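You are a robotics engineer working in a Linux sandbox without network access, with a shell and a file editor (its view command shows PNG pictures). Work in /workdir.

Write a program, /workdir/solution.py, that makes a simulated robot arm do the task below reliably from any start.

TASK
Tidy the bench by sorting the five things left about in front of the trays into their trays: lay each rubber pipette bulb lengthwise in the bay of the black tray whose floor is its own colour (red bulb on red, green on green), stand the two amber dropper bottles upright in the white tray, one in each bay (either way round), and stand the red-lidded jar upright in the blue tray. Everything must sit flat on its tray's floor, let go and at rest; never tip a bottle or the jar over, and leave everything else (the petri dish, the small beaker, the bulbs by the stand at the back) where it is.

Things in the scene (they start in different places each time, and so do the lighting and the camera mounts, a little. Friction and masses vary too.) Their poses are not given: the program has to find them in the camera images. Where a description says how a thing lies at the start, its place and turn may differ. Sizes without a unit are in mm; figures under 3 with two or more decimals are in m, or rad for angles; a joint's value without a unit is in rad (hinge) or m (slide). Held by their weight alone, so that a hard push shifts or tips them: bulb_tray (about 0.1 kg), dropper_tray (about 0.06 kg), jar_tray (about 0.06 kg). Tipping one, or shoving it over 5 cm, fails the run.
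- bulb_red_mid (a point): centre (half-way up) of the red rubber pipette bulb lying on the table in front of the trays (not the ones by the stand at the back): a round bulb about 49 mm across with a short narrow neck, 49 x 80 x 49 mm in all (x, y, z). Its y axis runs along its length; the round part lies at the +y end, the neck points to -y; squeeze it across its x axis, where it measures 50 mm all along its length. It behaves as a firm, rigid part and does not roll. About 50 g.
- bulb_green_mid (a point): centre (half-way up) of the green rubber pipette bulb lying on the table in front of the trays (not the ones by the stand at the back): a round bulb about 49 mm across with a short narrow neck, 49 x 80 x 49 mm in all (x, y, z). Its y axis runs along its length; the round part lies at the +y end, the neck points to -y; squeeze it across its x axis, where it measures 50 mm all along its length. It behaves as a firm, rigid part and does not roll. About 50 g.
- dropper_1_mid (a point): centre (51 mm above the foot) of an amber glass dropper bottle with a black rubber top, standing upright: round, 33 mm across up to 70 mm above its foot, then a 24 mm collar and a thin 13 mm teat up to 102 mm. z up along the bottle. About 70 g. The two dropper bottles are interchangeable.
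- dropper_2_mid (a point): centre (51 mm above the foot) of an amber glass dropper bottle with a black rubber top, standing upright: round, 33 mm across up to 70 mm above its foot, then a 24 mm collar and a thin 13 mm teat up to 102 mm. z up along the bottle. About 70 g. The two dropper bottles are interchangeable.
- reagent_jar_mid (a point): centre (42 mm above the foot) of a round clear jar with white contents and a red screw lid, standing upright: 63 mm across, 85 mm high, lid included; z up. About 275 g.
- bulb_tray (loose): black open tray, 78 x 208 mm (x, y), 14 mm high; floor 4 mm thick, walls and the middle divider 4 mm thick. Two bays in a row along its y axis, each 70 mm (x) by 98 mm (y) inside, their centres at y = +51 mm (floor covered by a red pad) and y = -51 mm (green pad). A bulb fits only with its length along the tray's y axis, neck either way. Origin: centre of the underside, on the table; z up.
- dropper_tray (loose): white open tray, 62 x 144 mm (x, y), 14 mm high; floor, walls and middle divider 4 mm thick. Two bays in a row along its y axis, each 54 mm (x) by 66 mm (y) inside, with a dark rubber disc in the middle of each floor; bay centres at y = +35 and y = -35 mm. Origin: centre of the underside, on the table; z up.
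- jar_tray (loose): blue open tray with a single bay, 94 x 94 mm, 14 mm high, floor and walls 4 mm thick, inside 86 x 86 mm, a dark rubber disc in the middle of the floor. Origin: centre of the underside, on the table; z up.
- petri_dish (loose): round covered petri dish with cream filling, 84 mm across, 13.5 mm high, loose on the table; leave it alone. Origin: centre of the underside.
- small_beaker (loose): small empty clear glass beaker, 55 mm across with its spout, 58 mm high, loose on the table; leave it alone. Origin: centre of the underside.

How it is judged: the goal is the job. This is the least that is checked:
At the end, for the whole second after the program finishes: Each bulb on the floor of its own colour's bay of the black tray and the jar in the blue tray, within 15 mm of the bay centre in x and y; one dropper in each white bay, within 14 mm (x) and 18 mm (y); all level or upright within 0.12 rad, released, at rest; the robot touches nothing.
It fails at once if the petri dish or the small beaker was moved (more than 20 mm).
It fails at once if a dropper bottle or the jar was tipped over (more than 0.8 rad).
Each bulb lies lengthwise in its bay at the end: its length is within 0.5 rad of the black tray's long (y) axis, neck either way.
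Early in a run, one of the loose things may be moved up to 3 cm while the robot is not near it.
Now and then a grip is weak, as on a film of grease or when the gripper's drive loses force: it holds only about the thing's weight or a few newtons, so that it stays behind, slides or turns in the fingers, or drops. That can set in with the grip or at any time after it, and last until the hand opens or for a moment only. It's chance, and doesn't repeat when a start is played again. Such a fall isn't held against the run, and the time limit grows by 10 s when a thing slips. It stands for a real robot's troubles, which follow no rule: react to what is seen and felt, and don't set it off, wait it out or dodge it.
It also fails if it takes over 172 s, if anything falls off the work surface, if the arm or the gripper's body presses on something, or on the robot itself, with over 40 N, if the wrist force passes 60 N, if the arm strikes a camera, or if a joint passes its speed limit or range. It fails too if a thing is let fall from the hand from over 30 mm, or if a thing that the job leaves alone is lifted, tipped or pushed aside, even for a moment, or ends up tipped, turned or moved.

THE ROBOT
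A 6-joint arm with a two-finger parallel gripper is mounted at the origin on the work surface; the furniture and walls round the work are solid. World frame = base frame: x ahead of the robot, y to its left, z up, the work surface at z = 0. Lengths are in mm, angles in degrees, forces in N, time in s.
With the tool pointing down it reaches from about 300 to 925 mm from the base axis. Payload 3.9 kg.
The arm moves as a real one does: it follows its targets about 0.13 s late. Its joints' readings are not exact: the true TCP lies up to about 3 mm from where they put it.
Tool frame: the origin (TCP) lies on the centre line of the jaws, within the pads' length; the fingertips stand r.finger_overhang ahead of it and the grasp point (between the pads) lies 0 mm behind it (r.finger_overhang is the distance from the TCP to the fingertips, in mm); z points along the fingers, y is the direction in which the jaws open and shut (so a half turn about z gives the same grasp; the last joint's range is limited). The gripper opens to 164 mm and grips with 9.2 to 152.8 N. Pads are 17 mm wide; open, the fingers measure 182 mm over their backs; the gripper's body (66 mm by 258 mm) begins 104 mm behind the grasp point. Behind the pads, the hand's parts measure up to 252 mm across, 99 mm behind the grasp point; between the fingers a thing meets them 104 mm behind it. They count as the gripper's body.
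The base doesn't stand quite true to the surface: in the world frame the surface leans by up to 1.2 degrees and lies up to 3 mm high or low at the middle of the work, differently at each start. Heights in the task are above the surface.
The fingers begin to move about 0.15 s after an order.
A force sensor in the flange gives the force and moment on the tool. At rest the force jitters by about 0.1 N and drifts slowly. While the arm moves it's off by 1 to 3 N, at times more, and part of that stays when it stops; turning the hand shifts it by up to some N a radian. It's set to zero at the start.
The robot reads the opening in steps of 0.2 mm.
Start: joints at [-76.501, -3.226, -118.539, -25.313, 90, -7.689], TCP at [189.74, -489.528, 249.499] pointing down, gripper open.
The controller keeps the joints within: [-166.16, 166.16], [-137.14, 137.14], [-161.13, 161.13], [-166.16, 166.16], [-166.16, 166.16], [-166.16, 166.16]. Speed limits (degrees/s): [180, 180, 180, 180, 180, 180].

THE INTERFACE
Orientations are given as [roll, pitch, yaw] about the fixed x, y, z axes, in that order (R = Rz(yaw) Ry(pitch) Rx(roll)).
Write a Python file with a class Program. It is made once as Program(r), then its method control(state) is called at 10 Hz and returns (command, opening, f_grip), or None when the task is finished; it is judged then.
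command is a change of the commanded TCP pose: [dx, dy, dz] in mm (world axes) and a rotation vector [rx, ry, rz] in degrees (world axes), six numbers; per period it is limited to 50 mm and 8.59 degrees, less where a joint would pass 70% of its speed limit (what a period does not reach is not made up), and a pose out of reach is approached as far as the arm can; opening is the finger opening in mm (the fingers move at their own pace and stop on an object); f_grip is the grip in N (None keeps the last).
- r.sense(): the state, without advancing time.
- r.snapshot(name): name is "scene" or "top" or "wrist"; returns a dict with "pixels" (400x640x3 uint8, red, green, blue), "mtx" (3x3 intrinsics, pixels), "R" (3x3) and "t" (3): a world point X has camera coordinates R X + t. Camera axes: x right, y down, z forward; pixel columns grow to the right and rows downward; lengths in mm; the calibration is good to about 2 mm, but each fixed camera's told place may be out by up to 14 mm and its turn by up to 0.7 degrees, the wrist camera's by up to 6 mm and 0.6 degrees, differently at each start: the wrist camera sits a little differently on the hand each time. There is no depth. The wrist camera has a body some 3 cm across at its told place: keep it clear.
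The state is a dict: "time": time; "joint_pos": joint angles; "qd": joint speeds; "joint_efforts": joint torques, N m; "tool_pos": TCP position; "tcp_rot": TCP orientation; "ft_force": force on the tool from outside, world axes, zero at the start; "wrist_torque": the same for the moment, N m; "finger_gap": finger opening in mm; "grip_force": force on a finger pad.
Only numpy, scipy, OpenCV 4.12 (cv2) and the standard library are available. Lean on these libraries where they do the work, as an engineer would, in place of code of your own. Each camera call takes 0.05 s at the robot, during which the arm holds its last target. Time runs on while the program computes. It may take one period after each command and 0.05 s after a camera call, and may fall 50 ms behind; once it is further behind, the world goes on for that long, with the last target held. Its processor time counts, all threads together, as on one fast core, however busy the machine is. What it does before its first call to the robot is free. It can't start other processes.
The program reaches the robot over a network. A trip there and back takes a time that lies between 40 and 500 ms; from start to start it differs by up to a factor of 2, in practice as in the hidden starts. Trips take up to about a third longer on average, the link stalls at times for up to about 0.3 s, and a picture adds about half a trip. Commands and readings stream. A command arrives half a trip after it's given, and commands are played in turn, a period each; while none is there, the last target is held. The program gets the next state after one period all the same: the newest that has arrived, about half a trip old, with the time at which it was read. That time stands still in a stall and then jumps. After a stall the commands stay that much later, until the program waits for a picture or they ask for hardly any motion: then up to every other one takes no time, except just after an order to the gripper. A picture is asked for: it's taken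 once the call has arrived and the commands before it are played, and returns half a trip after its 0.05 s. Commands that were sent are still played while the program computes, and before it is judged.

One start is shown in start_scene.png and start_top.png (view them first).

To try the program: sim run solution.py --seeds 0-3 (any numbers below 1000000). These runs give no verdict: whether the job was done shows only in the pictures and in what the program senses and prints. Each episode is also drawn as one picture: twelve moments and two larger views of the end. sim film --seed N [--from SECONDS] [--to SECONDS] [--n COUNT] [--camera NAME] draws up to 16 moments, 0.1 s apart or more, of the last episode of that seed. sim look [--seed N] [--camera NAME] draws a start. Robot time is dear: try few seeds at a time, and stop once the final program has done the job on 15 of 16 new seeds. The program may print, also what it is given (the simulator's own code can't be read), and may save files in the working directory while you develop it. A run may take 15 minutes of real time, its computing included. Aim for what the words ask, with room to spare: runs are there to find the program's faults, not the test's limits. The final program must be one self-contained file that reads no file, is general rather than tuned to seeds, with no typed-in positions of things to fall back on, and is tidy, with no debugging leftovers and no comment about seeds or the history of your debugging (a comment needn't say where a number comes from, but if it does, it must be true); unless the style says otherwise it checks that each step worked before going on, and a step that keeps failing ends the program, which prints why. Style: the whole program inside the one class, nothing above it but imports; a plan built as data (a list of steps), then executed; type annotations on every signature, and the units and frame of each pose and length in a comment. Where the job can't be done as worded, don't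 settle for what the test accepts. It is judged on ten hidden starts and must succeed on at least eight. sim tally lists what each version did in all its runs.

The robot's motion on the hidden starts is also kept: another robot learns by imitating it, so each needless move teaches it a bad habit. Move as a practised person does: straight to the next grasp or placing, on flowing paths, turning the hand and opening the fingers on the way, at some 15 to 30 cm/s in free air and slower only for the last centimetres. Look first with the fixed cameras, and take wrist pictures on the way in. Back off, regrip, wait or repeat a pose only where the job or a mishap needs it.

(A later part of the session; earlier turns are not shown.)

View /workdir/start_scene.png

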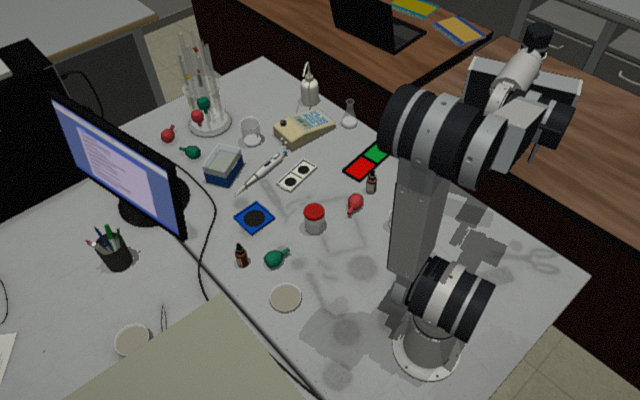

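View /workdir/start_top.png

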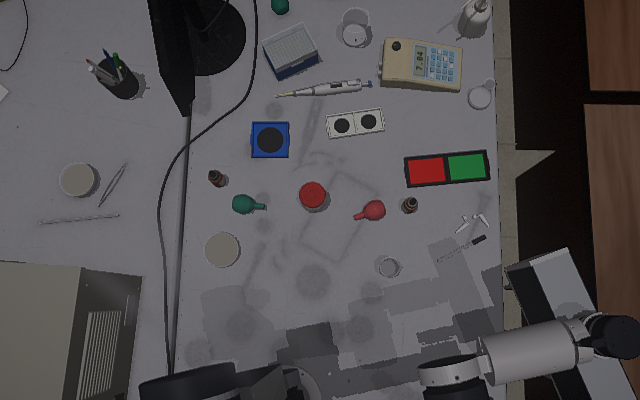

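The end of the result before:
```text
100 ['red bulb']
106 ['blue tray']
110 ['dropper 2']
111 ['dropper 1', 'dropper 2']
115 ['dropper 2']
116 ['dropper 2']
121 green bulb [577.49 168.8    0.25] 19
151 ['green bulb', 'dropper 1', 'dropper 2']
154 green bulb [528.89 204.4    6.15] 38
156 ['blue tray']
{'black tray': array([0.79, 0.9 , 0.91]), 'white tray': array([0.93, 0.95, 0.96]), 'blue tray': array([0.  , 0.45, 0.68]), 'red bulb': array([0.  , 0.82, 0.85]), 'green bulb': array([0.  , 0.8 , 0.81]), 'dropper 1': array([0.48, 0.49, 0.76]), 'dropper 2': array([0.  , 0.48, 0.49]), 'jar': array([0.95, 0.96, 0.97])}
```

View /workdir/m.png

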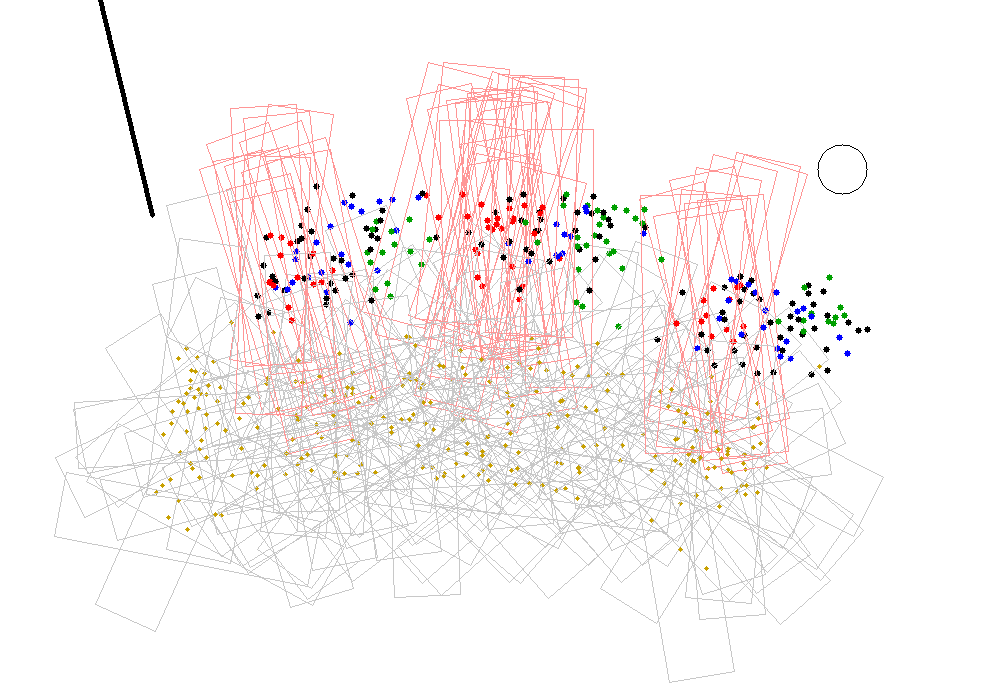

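```bash
cd /workdir; python3 -c "
import cv2,numpy as np
im=[cv2.resize(cv2.imread(f'looks/{i}.png')[60:300,140:500],None,fx=1.8,fy=1.8,interpolation=cv2.INTER_CUBIC) for i in [100,106,110,111,115,116,151,156,121]]
cv2.imwrite('m.png',np.vstack([np.hstack(im[i:i+3]) for i in (0,3,6)]))
for i in [100,106,110,111,115,116,151,156,121,101,102]:
  a=cv2.imread(f'looks/{i}.png'); print(i,np.median(a[100:300,200:480].reshape(-1,3),0),np.median(a[20:80,160:175].reshape(-1,3),0))
"
```

View /workdir/m.png

```text
100 [129. 133. 140.] [29. 29. 32.]
106 [126. 126. 130.] [5. 4. 4.]
110 [109. 112. 117.] [5. 4. 4.]
111 [116. 121. 129.] [8. 6. 6.]
115 [125. 123. 127.] [5. 4. 3.]
116 [128. 130. 136.] [16. 15. 16.]
151 [130. 128. 132.] [29.  28.  28.5]
156 [116. 119. 126.] [7.  5.5 6. ]
121 [127. 124. 127.] [21. 20. 21.]
101 [135. 134. 139.] [8. 6. 6.]
102 [122. 120. 124.] [11. 10.  9.]
```

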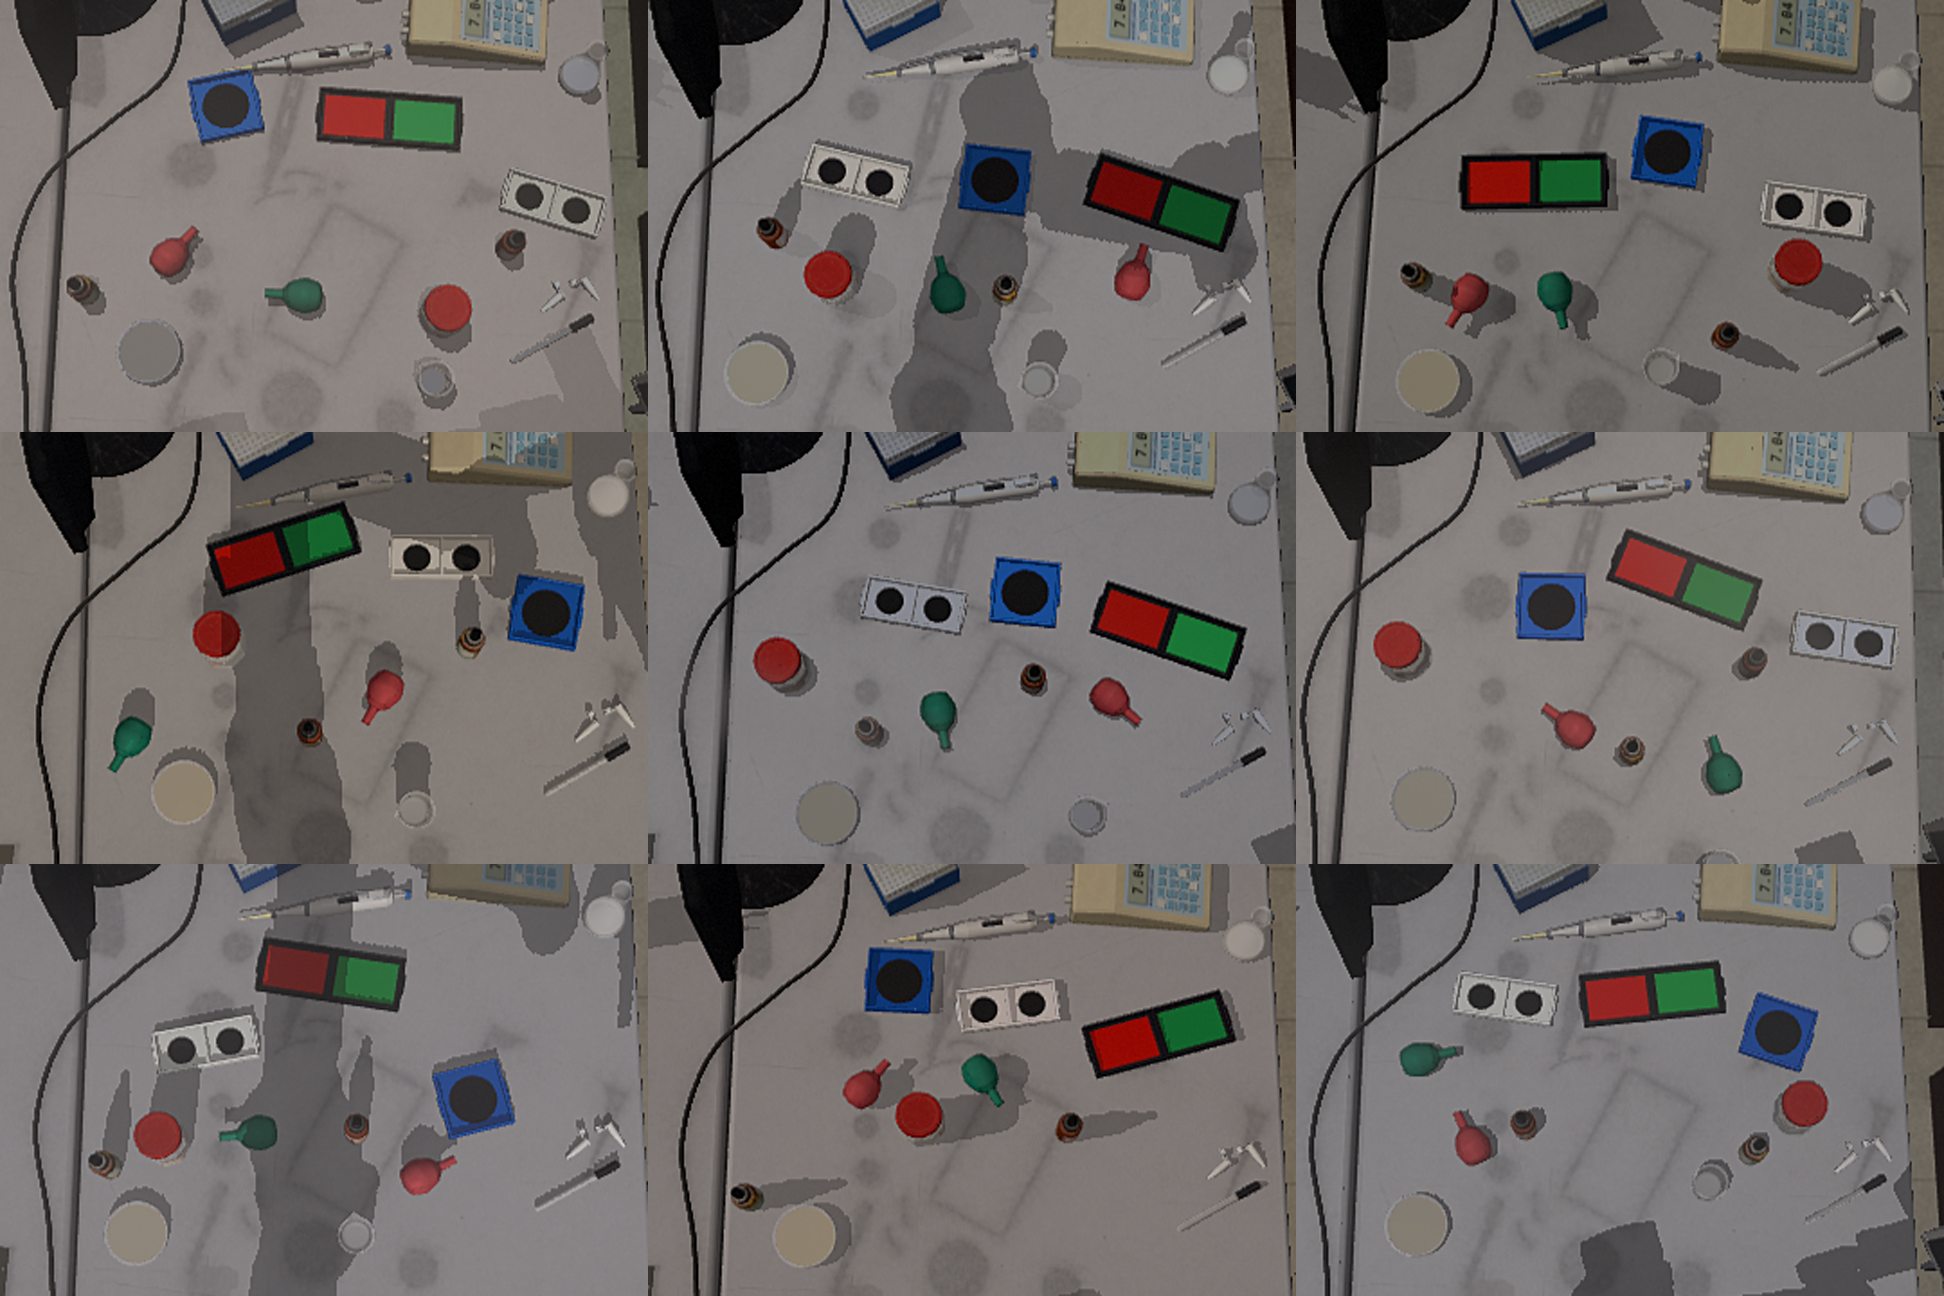

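```bash
cd /workdir; cat > solution.py <<'E'
import itertools
from collections import Counter
from types import SimpleNamespace as Record
from typing import Any, Callable, Generator, Optional

import cv2
import numpy as np
from scipy.optimize import least_squares
from scipy.spatial.transform import Rotation


class Program:
    """Sorts two pipette bulbs, two dropper bottles and a jar into their trays.

    The top camera finds everything, the plan is built as a list of steps, and a wrist picture
    on the way in corrects each grasp and placing. Every picture also refines the calibration.

    Lengths are in mm, angles in rad, forces in N and times in s, unless noted.
    A "spot" is [x, y, yaw] of something resting on the bench, world frame.
    A "pose" is [x, y, z, yaw] of the TCP, world frame, with the fingers pointing down.
    A "frame" is a 4x4 matrix from something's own coordinates to the world's.
    A "height" is measured from the bench surface.
    """

    Command = tuple[list[float], float, float]    # TCP change (mm, degrees, world), opening, grip
    Motion = Generator[Command, None, Any]

    class Mishap(Exception):
        """A step did not have the result it should."""

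    PERIOD = 0.1             # s between commands
    SPEED = 280.0            # mm/s in free air
    TURN_SPEED = 1.2         # rad/s
    WRIST_RANGE = 2.4        # rad the hand may turn either side of the arm's bearing
    LOOK_HEIGHT = 140.0      # mm, height of the TCP for the picture before a grasp
    CLEARANCE = 15.0         # mm kept free when passing over something
    BEAKER_HEIGHT = 58.0     # mm; the glass is not located, so everything passes above it
    FLOOR = 5.0              # mm, height of a tray's floor with its pad
    JAW_MARGIN = 24.0        # mm of opening beyond a thing's width on the way in
    RELEASE_MARGIN = 14.0    # mm, the same when letting go
    GRIP = 12.0              # N, light enough that a thing slides before the wrist is overloaded
    TOUCH, BUMP = 1.8, 5.0   # N of upward force that mean contact when creeping, and at speed
    MAX_FAILURES = 4         # per thing

    # Weights on log(red, green, blue) whose sum is higher inside an outline than outside.
    RED, GREEN, BLUE = (3.0, -3.0, 0.0), (-4.0, 4.0, 0.0), (-2.5, 0.0, 2.5)
    RED_ON_PAD, GREEN_ON_PAD = (-5.0, 2.5, 2.5), (0.0, -5.0, 5.0)
    DARK, NOT_BLUE, AMBER = (-0.8, -0.8, -0.8), (0.0, 0.0, -2.5), (2.0, 0.0, -4.0)

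    # Expected size of the calibration's terms: top camera, wrist camera (each a rotation vector
    # in rad and a shift in mm, camera frame), bench (world z at BENCH_MIDDLE, slopes along x, y).
    SPREAD = np.array([0.006] * 3 + [7.0] * 3 + [0.005] * 3 + [3.0] * 3 + [2.0, 0.01, 0.01])
    WORK_X, WORK_Y = np.arange(240, 800, 4.0), np.arange(-540, 400, 4.0)   # mm, world: searched
    BENCH_MIDDLE = np.array([WORK_X.mean(), WORK_Y.mean()])                # mm, world frame

    def __init__(self, r: Any) -> None:
        self.r = r
        self.trays, self.things, self.bays = self._catalogue()
        self.calibration = np.zeros(len(self.SPREAD))
        self.sightings: list[Record] = []
        self.fingertips: list[tuple[np.ndarray, np.ndarray]] = []   # told, seen: mm, camera frame
        self.furniture: Optional[Record] = None
        self.mount = np.eye(4)                    # tool frame to told wrist camera frame
        self.held: Optional[Record] = None
        self.state = r.sense()
        self.pose = np.append(self.state["tool_pos"], np.radians(self.state["tcp_rot"][2]))
        self.change = np.zeros(4)                 # of the commanded pose in the last period
        self.opening = self.state["finger_gap"]
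        self.script = self._run()

    def control(self, state: dict) -> Optional[Command]:
        self.state = state
        return next(self.script, None)

    # ------------------------------------------------------------------ what is on the bench

    @staticmethod
    def _rim(corners: np.ndarray, low: float, high: float, colour: tuple, count: int) -> np.ndarray:
        """Outline of an upright prism on an anticlockwise polygon; mm, in its owner's frame.

        One row per point: x, y, outward normal (2), low z, high z, colour weights (3).
        """
        loop = np.vstack([corners, corners[:1]])
        sides = np.diff(loop, axis=0)
        lengths = np.linalg.norm(sides, axis=1)
        run = np.append(0, np.cumsum(lengths))
        at = (np.arange(count) + 0.5) * run[-1] / count
        along = (sides / lengths[:, None])[np.searchsorted(run, at) - 1]
        return np.column_stack([np.interp(at, run, loop[:, 0]), np.interp(at, run, loop[:, 1]),
                                along[:, 1], -along[:, 0], np.tile([low, high, *colour], (count, 1))])

    def _catalogue(self) -> tuple[list[Record], list[Record], list[Record]]:
        """Trays, things and bays; mm, each in its own frame: origin mid-underside, z up."""
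        rim = self._rim

        def disc(radius: float, y: float = 0.0) -> np.ndarray:
            angle = np.linspace(0, 2 * np.pi, 48, endpoint=False)
            return radius * np.column_stack([np.cos(angle), np.sin(angle)]) + [0, y]

        def box(width: float, length: float, y: float = 0.0) -> np.ndarray:
            return np.array([[1, -1], [1, 1], [-1, 1], [-1, -1]]) * [width / 2, length / 2] + [0, y]

        def look(rims: list, radius: float, y: float = 0.0, reach: float = 5.0) -> Record:
            """An outline, and a ring round its first part that can be sought without a yaw."""
            z, colour = rims[0][0, 5], rims[0][0, 6:]
            return Record(outline=np.vstack(rims), ring=rim(disc(radius), z, z, colour, 10),
                          ring_y=y, ring_reach=reach)

        def item(name: str, size: tuple, turn: float, looks: list, **more: Any) -> Record:
            """`turn` is the yaw after which it looks the same again, 0 if it is round.
            `track` counts the times it has been moved or lost; `grasp` is the TCP's z on it."""
            return Record(name=name, size=np.array(size, float), turn=turn, looks=looks,
                          spot=None, track=0, bay=None, confirmed=False, **more)

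        black = item("black tray", (78, 208, 14), 2 * np.pi, [look([
            rim(box(60, 88, -51), 4, 4, self.GREEN, 24), rim(box(60, 88, 51), 4, 4, self.RED, 24),
            rim(box(78, 208), 0, 14, self.DARK, 32)], radius=38, y=-51, reach=12)])
        white = item("white tray", (62, 144, 14), np.pi, [look([
            rim(disc(20, y), 4, 4, self.DARK, 24) for y in (35, -35)], radius=20, y=35)])
        blue = item("blue tray", (94, 94, 14), np.pi / 2, [look([
            rim(disc(33.5), 4, 4, self.NOT_BLUE, 24), rim(box(94, 94), 0, 14, self.BLUE, 32)], radius=33.5)])

        side = np.array([[6.5, -40], [7.5, -16], [19, -7], [25, 14], [19, 35], [12, 39.5]])
        bulb = np.vstack([side, side[::-1] * [-1, 1]])
        things = [item(f"{kind} bulb", (50, 80, 49), 2 * np.pi,
                       [look([rim(bulb, 24, 25, colour, 48)], radius=25, y=12) for colour in colours],
                       kind=kind, grasp=30.0)
                  for kind, colours in (("red", (self.RED, self.RED_ON_PAD)),
                                        ("green", (self.GREEN, self.GREEN_ON_PAD)))]
        dropper = look([rim(disc(16.5), 2, 56, self.AMBER, 32), rim(disc(6.5), 88, 101, self.DARK, 20)], radius=16)
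        things += [item(f"dropper {n}", (33, 33, 102), 0, [dropper], kind="dropper", grasp=46.0) for n in (1, 2)]
        things.append(item("jar", (63, 63, 85), 0, [look([rim(disc(31), 73, 84, self.RED, 40)], radius=31)],
                           kind="jar", grasp=50.0))
        bays = [Record(tray=tray, y=y, kind=kind) for tray, y, kind in (
            (black, 51, "red"), (black, -51, "green"), (white, 35, "dropper"),
            (white, -35, "dropper"), (blue, 0, "jar"))]
        return [black, white, blue], things, bays

    def _bench(self, xy: np.ndarray, calibration: Optional[np.ndarray] = None) -> np.ndarray:
        """World z of the bench surface at world x, y."""
        plane = (self.calibration if calibration is None else calibration)[12:]
        return plane[0] + (xy[..., :2] - self.BENCH_MIDDLE) @ plane[1:]

    def _frames(self, spots: np.ndarray, height: float = 0.0) -> np.ndarray:
        """Frames of something resting at each of the spots, `height` above the bench."""
        spots = np.atleast_2d(spots)
        cos, sin = np.cos(spots[:, 2]), np.sin(spots[:, 2])
        frames = np.tile(np.eye(4), (len(spots), 1, 1))
        frames[:, 0, 0], frames[:, 0, 1], frames[:, 1, 0], frames[:, 1, 1] = cos, -sin, sin, cos
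        frames[:, 2, :2] = self.calibration[13:] @ frames[:, :2, :2]
        frames[:, :2, 2] = -self.calibration[13:]
        frames[:, :2, 3], frames[:, 2, 3] = spots[:, :2], self._bench(spots) + height
        return frames

    def _rest_height(self, item: Record) -> float:
        return self.FLOOR if item.bay else 0.0

    @staticmethod
    def _bay_spot(bay: Record) -> np.ndarray:
        x, y, yaw = bay.tray.spot
        return np.array([x - bay.y * np.sin(yaw), y + bay.y * np.cos(yaw), yaw])

    def _free_bays(self) -> list[Record]:
        return [bay for bay in self.bays if not any(thing.bay is bay for thing in self.things)]

    def _in_bay(self, thing: Record, bay: Record) -> bool:
        """Whether `thing` belongs in `bay` and is near enough its middle to be off the walls."""
        spot = self._bay_spot(bay)
        offset = complex(*(thing.spot - spot)[:2]) * np.exp(-1j * spot[2])      # mm, tray frame
        askew = abs(self._wrap(thing.spot[2] - spot[2], np.pi)) if thing.turn else 0.0
        return thing.kind == bay.kind and max(abs(offset.real), abs(offset.imag)) < 11 and askew < 0.3

    # ------------------------------------------------------------------ seeing

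    @staticmethod
    def _rigid(rotation: np.ndarray, shift: np.ndarray) -> np.ndarray:
        matrix = np.eye(4)
        matrix[:3, :3], matrix[:3, 3] = rotation, shift
        return matrix

    @staticmethod
    def _grid(*axes: Any) -> np.ndarray:
        return np.stack(np.meshgrid(*axes, indexing="ij"), -1).reshape(-1, len(axes))

    def _camera_error(self, wrist: bool, calibration: np.ndarray) -> np.ndarray:
        """Told camera frame to true camera frame."""
        error = calibration[6:12] if wrist else calibration[:6]
        return self._rigid(cv2.Rodrigues(error[:3])[0], error[3:])

    def _picture(self, name: str) -> Record:
        """A picture; `told` and `camera` take world to camera coordinates, as told and corrected."""
        shot = self.r.snapshot(name)
        self.state = self.r.sense()
        told, wrist = self._rigid(shot["R"], shot["t"]), name == "wrist"
        pixels = np.log(cv2.GaussianBlur(shot["pixels"].astype(np.float32), (0, 0), 0.6) + 12)
        return Record(pixels=pixels, lens=np.asarray(shot["mtx"]), told=told, wrist=wrist,
                      camera=self._camera_error(wrist, self.calibration) @ told)

    @staticmethod
    def _project(view: Record, frame: np.ndarray, points: np.ndarray) -> np.ndarray:
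        """Pixels of points given in `frame`."""
        matrix = view.lens @ (view.camera @ frame)[:3]
        image = points @ matrix[:, :3].T + matrix[:, 3]
        return image[..., :2] / image[..., 2:]

    def _visible(self, view: Record, target: Record) -> np.ndarray:
        """Mask of the pixels where neither the hand nor a sorted or held thing hides `target`."""
        solids = []                               # frame, corner points in it (mm)
        tool = np.linalg.inv(view.told) @ self.mount
        if view.wrist:
            jaw, tip = self.state["finger_gap"] / 2, self.r.finger_overhang
            finger = np.vstack([self._grid([-10, 10], [jaw - 2, jaw + 11], [tip + 1]),
                                self._grid([-14, 16], [jaw - 2, jaw + 46], [-99])])
            solids = [(tool, finger), (tool, finger * [1, -1, 1]), (tool, self._grid([-60, 31], [-129, 129], [-99]))]
        for thing in self.things:
            x, y, z = thing.size / [2, 2, 1] + 2
            if thing is self.held and view.wrist:
                solids.append((tool, self._grid([-y, y], [-x, x], [thing.grasp + thing.sag, thing.grasp - z])))
            elif thing.bay and thing is not target:
                solids.append((self._frames(thing.spot, self.FLOOR)[0], self._grid([-x, x], [-y, y], [0, z])))
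        mask = np.ones(view.pixels.shape[:2], np.uint8)
        for frame, points in solids:
            pixels = self._project(view, frame, points).clip(-1e4, 1e4)
            cv2.fillConvexPoly(mask, cv2.convexHull(pixels.astype(np.int32)), 0)
        return mask

    @staticmethod
    def _edges(view: Record, mask: np.ndarray, outline: np.ndarray, frames: np.ndarray,
               reach: float) -> tuple[np.ndarray, np.ndarray]:
        """For the outline put in each frame: the contrast (-1 to 1) from `reach` mm inside to
        `reach` mm outside each of its points, and whether that point can be seen."""
        point, normal, colour = outline[:, :2], outline[:, 2:4], outline[:, 6:].astype(np.float32)
        local = view.camera @ frames
        eye = -np.einsum("nij,ni->nj", local[:, :3, :2], local[:, :3, 3])
        facing = eye @ normal.T > (point * normal).sum(1)     # there the lower edge is the outline
        z = np.where(facing, outline[:, 4], outline[:, 5]).astype(np.float32)
        matrix = (view.lens @ local[:, :3]).astype(np.float32)
        origin = matrix[:, :, 2:3] * z[:, None] + matrix[:, :, 3:]
        contrast, seen = 0.0, True
        for sign in (1, -1):
            image = matrix[:, :, :2] @ (point - sign * reach * normal).T.astype(np.float32) + origin
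            u, v = (np.reshape(image[:, axis] / image[:, 2], (-1, len(outline))) for axis in (0, 1))
            contrast += sign * np.einsum("npc,pc->np", cv2.remap(view.pixels, u, v, cv2.INTER_LINEAR), colour)
            seen &= cv2.remap(mask, u, v, cv2.INTER_NEAREST) > 0
        return np.tanh(contrast) * seen, seen

    def _match(self, view: Record, item: Record, look: Record, guesses: np.ndarray) -> Record:
        """The spot, starting from guesses some 4 mm apart, where a look best fits the picture."""
        mask, height, outline = self._visible(view, item), self._rest_height(item), look.outline
        pixel = (view.camera @ np.append(guesses[0, :2], [0, 1]))[2] / view.lens[0, 0]      # mm

        def rate(spots: np.ndarray, reach: float) -> np.ndarray:
            contrast, seen = self._edges(view, mask, outline, self._frames(spots, height), reach)
            return contrast.sum(1) / (seen.sum(1) + 0.3 * len(outline))

        spot = guesses[rate(guesses, 4.0).argmax()]
        for step in (1.6, 0.6):
            shifts = step * np.arange(-3, 4)
            spots = spot + self._grid(shifts, shifts, shifts[1:-1] * 3 / item.size[1] if item.turn else [0])
            rating = rate(spots, max(step * 1.5, pixel * 1.1))
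            spot = np.average(spots, axis=0, weights=np.exp((rating - rating.max()) * 100))
        contrast, seen = self._edges(view, mask, outline, self._frames(spot, height), max(2.0, pixel))
        return Record(spot=spot, rows=outline[seen[0]], seen=seen.mean(),
                      quality=contrast.sum() / max(seen.sum(), 0.15 * len(outline)))

    def _search(self, view: Record, item: Record, taken: list[Record]) -> Record:
        """The best match for `item` anywhere in the work area, away from the `taken` things."""
        places = self._grid(self.WORK_X, self.WORK_Y, [0])
        for other in taken:
            places = places[np.linalg.norm(places[:, :2] - other.spot[:2], axis=1) > other.size[0] * 0.9]
        mask, matches = self._visible(view, item), []
        yaws = np.arange(0, item.turn or 0.01, 9 / item.size[1])
        for look in item.looks:
            rings = np.concatenate([self._edges(view, mask, look.ring, frames, look.ring_reach)[0].sum(1)
                                    for frames in np.array_split(self._frames(places), 2)])
            best = places[np.argsort(-rings)[:max(60, 1500 // len(yaws))]] @ [1, 1j, 0]
            centres = (best[:, None] - 1j * look.ring_y * np.exp(1j * yaws)).ravel()
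            matches.append(self._match(view, item, look, np.column_stack(
                [centres.real, centres.imag, np.tile(yaws, len(best))])))
        return max(matches, key=lambda match: match.quality)

    def _follow(self, view: Record, item: Record, radius: float) -> Record:
        """The best match for `item` within `radius` mm of where it is thought to be."""
        shifts = np.arange(-radius, radius + 1, 4.0)
        moves = self._grid(shifts, shifts, np.array([0, -9, 9]) / item.size[1] if item.turn else [0])
        guesses = item.spot + moves[np.hypot(*moves.T[:2]) <= radius]
        return max((self._match(view, item, look, guesses) for look in item.looks),
                   key=lambda match: match.quality)

    def _note(self, view: Record, item: Record, match: Record) -> None:
        """Keeps a match as the camera ray through the middle of the part that was seen."""
        if item.turn and item.spot is not None:   # keeps a symmetric tray's bays numbered alike
            match.spot[2] = item.spot[2] + self._wrap(match.spot[2] - item.spot[2], item.turn)
        item.spot, height = match.spot, self._rest_height(item)
        item.confirmed = bool(item.bay) and self._in_bay(item, item.bay)
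        middle = np.append(match.rows[:, :2].mean(0), match.rows[:, 4:6].mean())    # mm, own frame
        point = self._frames(match.spot, height)[0] @ np.append(middle, 1)          # mm, world
        self.sightings.append(Record(
            item=item, track=item.track, wrist=view.wrist, to_world=np.linalg.inv(view.told),
            ray=(view.camera @ point)[:3], height=middle[2] + height,
            offset=point[:2] - match.spot[:2], spread=1.5 / match.seen))

    def _places(self, sightings: list[Record], calibration: np.ndarray) -> np.ndarray:
        """World x, y of the item in each sighting, were this the calibration."""
        undo = np.linalg.inv([self._camera_error(wrist, calibration) for wrist in (False, True)])
        to_world = np.array([s.to_world for s in sightings]) @ undo[[int(s.wrist) for s in sightings]]
        eye = to_world[:, :3, 3]
        ray = np.einsum("nij,nj->ni", to_world[:, :3, :3], [s.ray for s in sightings])
        drop = self._bench(eye, calibration) + [s.height for s in sightings] - eye[:, 2]
        length = drop / (ray[:, 2] - ray[:, :2] @ calibration[13:])
        return eye[:, :2] + length[:, None] * ray[:, :2] - [s.offset for s in sightings]

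    def _calibrate(self) -> None:
        """Fits both cameras and the bench plane so that all sightings of an item agree and the
        fingertips show where they are. The robust loss discounts an item that was moved."""
        seen = self.sightings
        first, second = np.array([(i, j) for i, j in itertools.combinations(range(len(seen)), 2)
                                  if seen[i].item is seen[j].item and seen[i].track == seen[j].track],
                                 int).reshape(-1, 2).T
        spread = np.array([s.spread for s in seen])
        spread = np.hypot(spread[first], spread[second])[:, None]

        def residuals(scaled: np.ndarray) -> np.ndarray:
            calibration = scaled * self.SPREAD
            places, error = self._places(seen, calibration), self._camera_error(True, calibration)
            tips = [(error @ tip)[:2] - (error @ tip)[2] * ray[:2] / ray[2] for tip, ray in self.fingertips]
            return np.concatenate([((places[first] - places[second]) / spread).ravel(),
                                   np.ravel(tips) / 0.3, scaled])

        def loss(squares: np.ndarray) -> np.ndarray:
            rho = np.array([squares, np.ones_like(squares), np.zeros_like(squares)])
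            root = np.sqrt(1 + squares[:2 * len(first)])
            rho[:2, :len(root)] = 2 * (root - 1), 1 / root
            return rho

        fit = least_squares(residuals, self.calibration / self.SPREAD, loss=loss, ftol=1e-3, max_nfev=12)
        self.calibration = fit.x * self.SPREAD
        for sighting, place in zip(seen, self._places(seen, self.calibration)):
            if sighting.track == sighting.item.track:
                sighting.item.spot = np.append(place, sighting.item.spot[2])

    def _sight_fingertips(self) -> None:
        """Finds the pads' front corners in a wrist picture, which ties that camera to the hand."""
        view = self._picture("wrist")
        tool = self._rigid(Rotation.from_euler("xyz", self.state["tcp_rot"], degrees=True).as_matrix(),
                           self.state["tool_pos"])
        self.mount = view.told @ tool
        everywhere = np.ones(view.pixels.shape[:2], np.uint8)
        for side in (1, -1):
            corner = np.array([8.5, side * self.state["finger_gap"] / 2, self.r.finger_overhang, 1])
            outline = np.array(                   # mm, tool axes, from the corner
                [[x, 0, 0, -side, 0, 0, *self.DARK] for x in np.linspace(-15, -2, 8)]
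                + [[0, side * y, 1, 0, 0, 0, *self.DARK] for y in np.linspace(1, 7, 8)])
            found = corner
            for step, reach in ((0.8, 1.2), (0.1, 0.6)):
                corners = found + step * self._grid(range(-12, 13), range(-12, 13), [0], [0])
                frames = np.tile(tool, (len(corners), 1, 1))
                frames[:, :, 3] = corners @ tool.T
                rating = self._edges(view, everywhere, outline, frames, reach)[0].mean(1)
                found = corners[rating.argmax()]
            if rating.max() > 0.4:
                self.fingertips.append((self.mount @ corner, (self.mount @ found)[:3]))

    def _sight_furniture(self, view: Record) -> None:
        """Takes whatever is large, black and no tray for furniture (the monitor), and keeps
        sightings of its outline at the lowest height that the gripper's body comes to."""
        height = 100.0
        points = self._grid(self.WORK_X, self.WORK_Y, [height], [1])
        pixels = self._project(view, np.eye(4), points[:, :3]).astype(np.float32)
        light = cv2.remap(view.pixels, pixels.reshape(len(self.WORK_X), -1, 2), None, cv2.INTER_LINEAR).max(2)
        black = cv2.morphologyEx(np.uint8(light < np.median(light) - 0.85), cv2.MORPH_OPEN, np.ones((3, 3)))
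        self.furniture = []
        for contour in cv2.findContours(black, cv2.RETR_EXTERNAL, cv2.CHAIN_APPROX_NONE)[0]:
            edge = points[contour[::2, 0] @ [1, len(self.WORK_Y)]]
            on_tray = any(np.linalg.norm(edge[:, :2].mean(0) - tray.spot[:2]) < 90 for tray in self.trays)
            if cv2.contourArea(contour) > 200 and not on_tray:
                self.furniture += [Record(wrist=False, to_world=np.linalg.inv(view.told), height=height,
                                          ray=(view.camera @ point)[:3], offset=(0, 0)) for point in edge]

    def _survey(self, view: Record, items: list[Record]) -> list[Record]:
        """Searches a picture for the items; returns those that it does not show."""
        missing = {item.name: item for item in items}
        for item in items:
            taken = [t for t in self.things if t.name not in missing and hasattr(item, "grasp")]
            match = self._search(view, item, taken)
            if match.quality > 0.62 and match.seen > 0.5:
                item.track += 1
                self._note(view, missing.pop(item.name), match)
        return list(missing.values())

    def _look(self, camera: str, target: Optional[Record] = None) -> bool:
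        """Updates `target` and whatever else shows well in a new picture; True if it was seen."""
        view, found = self._picture(camera), False
        radius = 40 if any(s.wrist for s in self.sightings) else 56      # mm
        for item in self.trays + self.things:
            u, v = self._project(view, self._frames(item.spot)[0], np.array([0, 0, item.size[2] / 2]))
            if item is target or (70 < u < 570 and 10 < v < 260 and item is not self.held):
                match = self._follow(view, item, radius)
                if match.quality > 0.5 if item is target else min(match.quality, match.seen) > 0.62:
                    self._note(view, item, match)
                    found |= item is target
        self._calibrate()
        return found

    # ------------------------------------------------------------------ moving

    @staticmethod
    def _wrap(angle: Any, turn: float = 2 * np.pi) -> Any:
        return (angle + turn / 2) % turn - turn / 2

    def _command(self, pose: np.ndarray) -> Command:
        self.change, self.pose = pose - self.pose, pose
        return [*self.change[:3], 0.0, 0.0, np.degrees(self.change[3])], self.opening, self.GRIP

    def _stroke(self, change: Any, speed: float, delay: int = 0) -> np.ndarray:
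        """Pose changes, one per period from `delay` on, that speed up, cruise and slow down."""
        change = np.asarray(change, float)
        cruise = max(np.linalg.norm(change[:3]) / speed, abs(change[3]) / self.TURN_SPEED) / self.PERIOD
        shares = np.convolve(np.ones(max(1, int(np.ceil(cruise)))), [1, 2, 2, 1])
        return np.outer(np.pad(shares / shares.sum(), (delay, 0)), change)

    def _blend(self, *strokes: np.ndarray) -> np.ndarray:
        """The poses that result from playing strokes on top of each other."""
        count = max(map(len, strokes))
        return self.pose + np.cumsum(sum(np.pad(s, ((0, count - len(s)), (0, 0))) for s in strokes), axis=0)

    def _check_hold(self) -> None:
        if self.held and self.state["finger_gap"] < self.held.gap - 5:
            raise self.Mishap(f"the {self.held.name} slipped in the fingers")

    def _tallest(self, start: np.ndarray, end: np.ndarray) -> float:
        """Height of the tallest thing that the fingers pass near between two world points."""
        line = np.linspace(start[:2], end[:2], 30)
        return max([self.BEAKER_HEIGHT] + [
            thing.size[2] + self._rest_height(thing) for thing in self.things if thing is not self.held
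            and np.linalg.norm(line - thing.spot[:2], axis=1).min() < 85 + thing.size[1] / 2])

    def _travel(self, xy: np.ndarray, yaw: float, height: float, opening: float) -> Motion:
        """Rises clear of what stands around and sweeps over to `height` or more above world `xy`."""
        start, tips = self.pose, self.r.finger_overhang
        below = self.held.grasp + self.held.sag if self.held else tips      # mm under the TCP
        left_behind = self.held.size[2] + tips if self.held else 0.0        # should the grip fail
        free = max(self._tallest(start, start) + below, left_behind) + self._bench(start)
        z = max(height, self._tallest(start, xy) + below + self.CLEARANCE) + self._bench(xy)
        rise = self._stroke([0, 0, max(z - start[2], 0), 0], self.SPEED)
        delay = int(np.sum(start[2] + np.cumsum(rise[:-2, 2]) < free))
        across = self._stroke([*(xy - start[:2]), min(z - start[2], 0), yaw - start[3]], self.SPEED, delay)
        for count, pose in enumerate(self._blend(rise, across)):
            self._check_hold()
            if count > delay:
                self.opening = opening
            yield self._command(pose)

    def _descent(self, goal: np.ndarray, lined_up: float) -> np.ndarray:
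        """Poses down to pose `goal`: slow at the end, and over it from world z `lined_up` down."""
        change = goal - self.pose
        across = self._stroke(change * [1, 1, 0, 1], self.SPEED / 2)
        down = self._stroke([0, 0, change[2] + 8, 0], self.SPEED * 0.8)
        above = np.sum(self.pose[2] + np.cumsum(down[:, 2]) > lined_up)
        aside = np.sum(np.linalg.norm(change[:2] - np.cumsum(across[:, :2], axis=0), axis=1) > 4)
        down = np.pad(down, ((max(0, aside - above), 0), (0, 0)))
        return self._blend(across, down, self._stroke([0, 0, -8, 0], 80, len(down) - 2))

    def _hold(self, seconds: float, until: Callable[[], bool] = bool) -> Motion:
        """Keeps still for `seconds` or `until` a condition comes true; returns whether it did."""
        for _ in range(round(seconds / self.PERIOD)):
            if until():
                break
            yield self._command(self.pose)
        return until()

    # ------------------------------------------------------------------ planning

    def _crowding(self, thing: Record, xy: np.ndarray, yaws: np.ndarray, others: list[Record]) -> np.ndarray:
        """For each yaw, how far (mm) the others reach into the room the open fingers need at `xy`."""
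        reach = (thing.size[0] + self.JAW_MARGIN) / 2 + 20
        backs = xy @ [1, 1j] + np.outer(np.exp(1j * yaws), [1j * reach, -1j * reach])
        room = [abs(backs - other.spot[:2] @ [1, 1j]).min(1) - other.size[1] / 2
                for other in others if other is not thing]
        return np.maximum(0, 25 - np.min(room + [np.full(len(yaws), np.inf)], axis=0))

    def _grazing(self, xy: np.ndarray, yaws: np.ndarray) -> np.ndarray:
        """For each final yaw, how far (mm, summed along the way to world `xy`) the furniture
        reaches into the margin round the gripper's body and the wrist camera."""
        if not self.furniture:
            return np.zeros(len(yaws))
        points = self._places(self.furniture, self.calibration) @ [1, 1j]
        way = np.linspace(self.pose[:2], xy, 12) @ [1, 1j]
        turning = np.linspace(self.pose[3], yaws, 12)
        local = (points - way[:, None, None]) * np.exp(-1j * turning[..., None])     # mm, hand axes
        body = np.hypot(np.maximum(abs(local.real) - 33, 0), np.maximum(abs(local.imag) - 129, 0))
        return np.maximum(0, 45 - np.minimum(body, abs(local - 82) - 20).min(2)).sum(0)

    def _hand_yaw(self, spot: np.ndarray, thing: Optional[Record] = None) -> float:
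        """The yaw to arrive over `spot` with: little turning, and room for fingers and body."""
        bearing, stretched = np.arctan2(spot[1], spot[0]), thing and thing.turn
        turns = (self._wrap(spot[2] + np.array([0.5, -0.5]) * np.pi - bearing) if stretched
                 else np.linspace(-1.9, 1.9, 39))
        yaws = bearing + turns
        cost = ((yaws - self.pose[3]) ** 2 + (0.3 if stretched else 1.0) * turns ** 2
                + 1000 * (abs(turns) > self.WRIST_RANGE) + 0.3 * self._grazing(spot[:2], yaws))
        if thing:
            cost += 0.3 * self._crowding(thing, spot[:2], yaws, self.things)
        return yaws[cost.argmin()]

    def _plan(self) -> list[Record]:
        """The steps that are left, in the order with the least travel and the most finger room."""
        loose = [thing for thing in self.things if not thing.bay]
        blocks = {(a.name, b.name): self._crowding(
            a, a.spot[:2], np.array([a.spot[2] + np.pi / 2]) if a.turn else np.linspace(0, np.pi, 12), [b]).min()
            for a in loose for b in loose}
        pairings = [list(zip(loose, bays)) for bays in itertools.permutations(self._free_bays())
                    if all(thing.kind == bay.kind for thing, bay in zip(loose, bays))]

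        def effort(jobs: tuple) -> float:
            route = [self.pose[:2]] + [s[:2] for thing, bay in jobs for s in (thing.spot, self._bay_spot(bay))]
            return (np.linalg.norm(np.diff(route, axis=0), axis=1).sum()
                    + 30 * sum(blocks[a.name, b.name] for (a, _), (b, _) in itertools.combinations(jobs, 2)))

        jobs = min((order for pairs in pairings for order in itertools.permutations(pairs)), key=effort)
        steps = [Record(action=action, thing=thing, bay=bay) for thing, bay in jobs
                 for action in (self._reach, self._grasp, self._carry, self._set_down)]
        return (steps + [Record(action=self._inspect, thing=None, bay=None)]
                + [Record(action=self._confirm, thing=thing, bay=None) for thing in self.things])

    # ------------------------------------------------------------------ the steps

    def _reach(self, step: Record) -> Motion:
        """Moves over a thing, opening on the way, and looks at it."""
        thing = step.thing
        yield from self._travel(thing.spot[:2], self._hand_yaw(thing.spot, thing), self.LOOK_HEIGHT,
                                thing.size[0] + self.JAW_MARGIN)
        if not self._look("wrist", thing):
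            raise self.Mishap(f"the {thing.name} is not where it was")

    def _grip_pose(self, thing: Record, spot: np.ndarray, height: float) -> np.ndarray:
        """The pose, nearest in yaw, that holds `thing` when it rests at `spot` and `height`."""
        turn = self._wrap(spot[2] + np.pi / 2 - self.pose[3], np.pi) if thing.turn else 0.0
        return np.append(self._frames(spot, height)[0, :3] @ [0, 0, thing.grasp, 1], self.pose[3] + turn)

    def _grasp(self, step: Record) -> Motion:
        """Goes down round a thing and closes on it."""
        thing = step.thing
        goal = self._grip_pose(thing, thing.spot, 0.0)
        for pose in self._descent(goal, goal[2] - thing.grasp + thing.size[2] + self.r.finger_overhang + 5):
            yield self._command(pose)
        self.opening = 0.0
        firm = yield from self._hold(1.6, lambda: self.state["grip_force"] > 0.7 * self.GRIP)
        if not firm or abs(self.state["finger_gap"] - thing.size[0]) > 6:
            raise self.Mishap(f"the fingers have no firm hold of the {thing.name}")
        self.held, thing.track = thing, thing.track + 1
        thing.gap, thing.sag, thing.twist = self.state["finger_gap"], 0.0, thing.spot[2] - goal[3]

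    def _carry(self, step: Record) -> Motion:
        """Takes the held thing over its bay and looks at the tray."""
        spot = self._bay_spot(step.bay)
        yield from self._travel(spot[:2], self._hand_yaw(spot, step.thing), 0.0, 0.0)
        if not self._look("wrist", step.bay.tray):
            raise self.Mishap(f"the {step.bay.tray.name} is not where it was")

    def _set_down(self, step: Record) -> Motion:
        """Lowers the held thing until the floor bears it, and lets go. A weak grip gives way
        before the floor is felt, so the creep also ends a little below the expected height."""
        thing, spot = step.thing, self._bay_spot(step.bay)
        goal = self._grip_pose(thing, spot, self.FLOOR)
        slow = goal + [0, 0, thing.sag + 4, 0]
        creep = np.arange(0, thing.sag + 11, 1.5 if thing.sag else 0.8)[1:]     # mm below `slow`
        forces = []
        for pose in np.vstack([self._descent(slow, slow[2] + 30), slow - np.outer(creep, [0, 0, 1, 0])]):
            self._check_hold()
            forces.append(self.state["ft_force"][2])
            early = self.state["tool_pos"][2] - slow[2]
            if forces[-1] - np.median(forces) > (self.TOUCH if early < 1.5 else self.BUMP):
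                break
            yield self._command(pose)
        if early > 5:                             # it has slid down, or something is in the way
            yield from self._hold(0.5)
            if early > 35 or self.state["ft_force"][2] - np.median(forces) < self.TOUCH:
                raise self.Mishap(f"the {thing.name} met something on the way down")
        self.held, self.opening = None, thing.size[0] + self.RELEASE_MARGIN
        thing.bay, thing.spot, thing.confirmed = step.bay, np.append(spot[:2], goal[3] + thing.twist), False
        yield self._command(np.array([*self.pose[:2], self.state["tool_pos"][2] - 0.5, self.pose[3]]))
        if not (yield from self._hold(2.0, lambda: self.state["finger_gap"] > thing.size[0] + 6)):
            raise self.Mishap(f"the fingers did not let go of the {thing.name}")

    def _withdraw(self) -> Motion:
        """Draws the hand back towards the base, out of the top camera's view of the trays."""
        spot = np.append(390 * self.pose[:2] / np.linalg.norm(self.pose[:2]), 0)
        yield from self._travel(spot[:2], self._hand_yaw(spot), 190, self.opening)

    def _inspect(self, step: Record) -> Motion:
        """Leaves the trays and looks at those things that have not been seen in their bays yet."""
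        yield from self._withdraw()
        for camera in ("top", "wrist"):
            if not all(thing.confirmed for thing in self.things):
                self._look(camera)

    def _confirm(self, step: Record) -> Motion:
        """Takes a closer look at a thing if no picture has shown it in its bay."""
        if not step.thing.confirmed:
            yield from self._reach(step)
        if not step.thing.confirmed:
            raise self.Mishap(f"the {step.thing.name} is not in its bay")

    def _find_again(self, item: Record) -> Motion:
        """Searches for a lost item from where the hand is, and failing that from further back."""
        for withdrawn in (False, True):
            if withdrawn:
                yield from self._withdraw()
            if any(not self._survey(self._picture(camera), [item]) for camera in ("wrist", "top")):
                return
        raise self.Mishap(f"the {item.name} cannot be found, or has fallen over")

    def _recover(self, step: Record, rest: list[Record]) -> Motion:
        """Sizes up the situation after a step has failed; returns the steps to go on with."""
        thing, braking = step.thing, self.change * [1, 1, self.change[2] > 0, 1]
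        for share in (0.6, 0.25):
            yield self._command(self.pose + share * braking)
        yield from self._hold(0.6)
        gap = self.state["finger_gap"]
        if self.held and gap > 8:
            if gap < thing.gap - 5:               # caught again by a narrower part, higher up
                thing.gap, thing.sag = gap, thing.size[2] + self.r.finger_overhang - thing.grasp
            elif step.action == self._carry:
                yield from self._find_again(step.bay.tray)
            return [Record(action=action, thing=thing, bay=step.bay)
                    for action in (self._carry, self._set_down)] + rest[step.action == self._carry:]
        self.held, thing.bay, self.opening = None, None, thing.size[0] + self.JAW_MARGIN
        yield from self._hold(1.5, lambda: self.state["finger_gap"] > thing.size[0] + 6)
        yield from self._travel(self.pose[:2], self.pose[3], self.LOOK_HEIGHT, self.opening)
        yield from self._find_again(thing)
        thing.bay = next((bay for bay in self._free_bays() if self._in_bay(thing, bay)), None)
        return self._plan()

    def _run(self) -> Motion:
        """Surveys the bench, builds the plan and works through it."""
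        view = self._picture("top")
        missing = self._survey(view, self.trays + self.things)
        if missing:
            print("Stopped: cannot find the", ", ".join(item.name for item in missing))
            return
        self._sight_furniture(view)
        self._sight_fingertips()
        self._calibrate()
        steps, failures = self._plan(), Counter()
        while steps:
            step = steps.pop(0)
            try:
                yield from step.action(step)
            except self.Mishap as mishap:
                print(f"At {self.state['time']:.1f} s {mishap}.")
                failures[step.thing.name] += 1
                try:
                    if failures[step.thing.name] >= self.MAX_FAILURES:
                        raise self.Mishap(f"the {step.thing.name} has failed {self.MAX_FAILURES} times")
                    steps = yield from self._recover(step, steps)
                except self.Mishap as reason:
                    print(f"Stopped: {reason}.")
                    return
        print("Done: all five things have been seen in their bays.")
E
sed -i 's/self.furniture: Optional\[Record\] = None/self.furniture: list[Record] = []/; /^        self.furniture = \[\]$/d' solution.py
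cat > looks2.py <<'E'
from off import *
A=np.full((700,1000,3),255,np.uint8); px=lambda x,y:(int(400-y),int(900-x)); Q={}; F={}
for n,p in enumerate(pickle.load(open('looks.pkl','rb'))):
    pr=Program(Fake(p)); om=pr._search
    def m(v,it,g):
        x=om(v,it,g); Q.setdefault(it.name,[]).append(x.quality); return x
    pr._search=m; t=time.process_time(); v=pr._picture('top')
    miss=pr._survey(v,pr.trays+pr.things); t=time.process_time()-t
    if miss: print(100+n,[a.name for a in miss]); continue
    for it in pr.things[:3]+pr.things[4:]:
        x=om(v,it,pr.things); F.setdefault(it.name,[]).append(x.quality)
        if x.quality>.58: print('false',100+n,it.name,x.spot,x.quality)
    pr._sight_furniture(v)
    if not pr.furniture: print(100+n,'no furniture'); continue
    for q in pr._places(pr.furniture,pr.calibration): cv2.circle(A,px(*q),1,(0,0,255),-1)
    for t_ in pr.things: cv2.circle(A,px(*t_.spot[:2]),2,(0,160,200),-1)
cv2.line(A,px(685,248),px(900,300),(0,0,0),3)
cv2.imwrite('m.png',A); print(t,{k:np.sort(v)[:3] for k,v in Q.items()}); print({k:np.sort(v)[-3:] for k,v in F.items()})
E
OMP_NUM_THREADS=1 python3 looks2.py
```

View /workdir/m.png

```text
false 100 jar [684.56  38.57   0.  ] 0.8158472061157227
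101 ['green bulb']
102 ['green bulb']
103 ['green bulb']
104 ['green bulb']
105 ['green bulb']
106 ['green bulb']
107 ['green bulb']
108 ['green bulb']
109 ['green bulb']
110 ['green bulb']
111 ['green bulb', 'dropper 1', 'dropper 2']
112 ['green bulb']
113 ['green bulb']
114 ['green bulb']
false 115 dropper 1 [600.13 -23.39   0.  ] 0.5959896307725173
false 115 jar [520.66 189.61   0.  ] 0.981686019897461
116 ['green bulb']
117 ['green bulb']
118 ['green bulb']
119 ['green bulb']
120 ['green bulb']
121 ['green bulb']
false 122 jar [ 535.65 -285.07    0.  ] 0.8323052406311036
123 ['green bulb']
124 ['green bulb']
false 125 jar [590.06  66.24   0.  ] 0.8532876014709473
126 ['green bulb']
127 ['green bulb']
128 ['green bulb']
129 ['green bulb']
130 ['green bulb']
131 ['green bulb']
132 ['green bulb']
133 ['green bulb']
134 ['green bulb']
false 135 jar [ 623.06 -153.13    0.  ] 0.9282135009765625
false 136 jar [ 550.03 -329.15    0.  ] 0.9836807250976562
137 ['green bulb']
138 ['green bulb']
139 ['green bulb']
140 ['green bulb']
141 ['green bulb']
142 ['green bulb']
143 ['green bulb']
144 ['green bulb']
145 ['green bulb']
146 ['green bulb']
147 ['green bulb']
148 ['green bulb']
149 ['green bulb']
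150 ['green bulb']
151 ['green bulb', 'dropper 1', 'dropper 2']
152 ['green bulb']
false 153 jar [ 565.93 -393.42    0.  ] 0.8666661262512207
154 ['green bulb']
155 ['green bulb']
156 ['green bulb']
157 ['green bulb']
158 ['green bulb']
159 ['green bulb']
0.48474865699999725 {'black tray': array([0.8 , 0.9 , 0.91]), 'white tray': array([0.94, 0.96, 0.96]), 'blue tray': array([0.64, 0.91, 0.93]), 'red bulb': array([0.82, 0.85, 0.86]), 'green bulb': array([0.45, 0.45, 0.46]), 'dropper 1': array([0.53, 0.56, 0.75]), 'dropper 2': array([0.53, 0.56, 0.71]), 'jar': array([0.95, 0.96, 0.97])}
{'red bulb': array([0.52, 0.53, 0.57]), 'green bulb': array([0.51, 0.51, 0.54]), 'dropper 1': array([0.47, 0.49, 0.6 ]), 'jar': array([0.93, 0.98, 0.98])}
```

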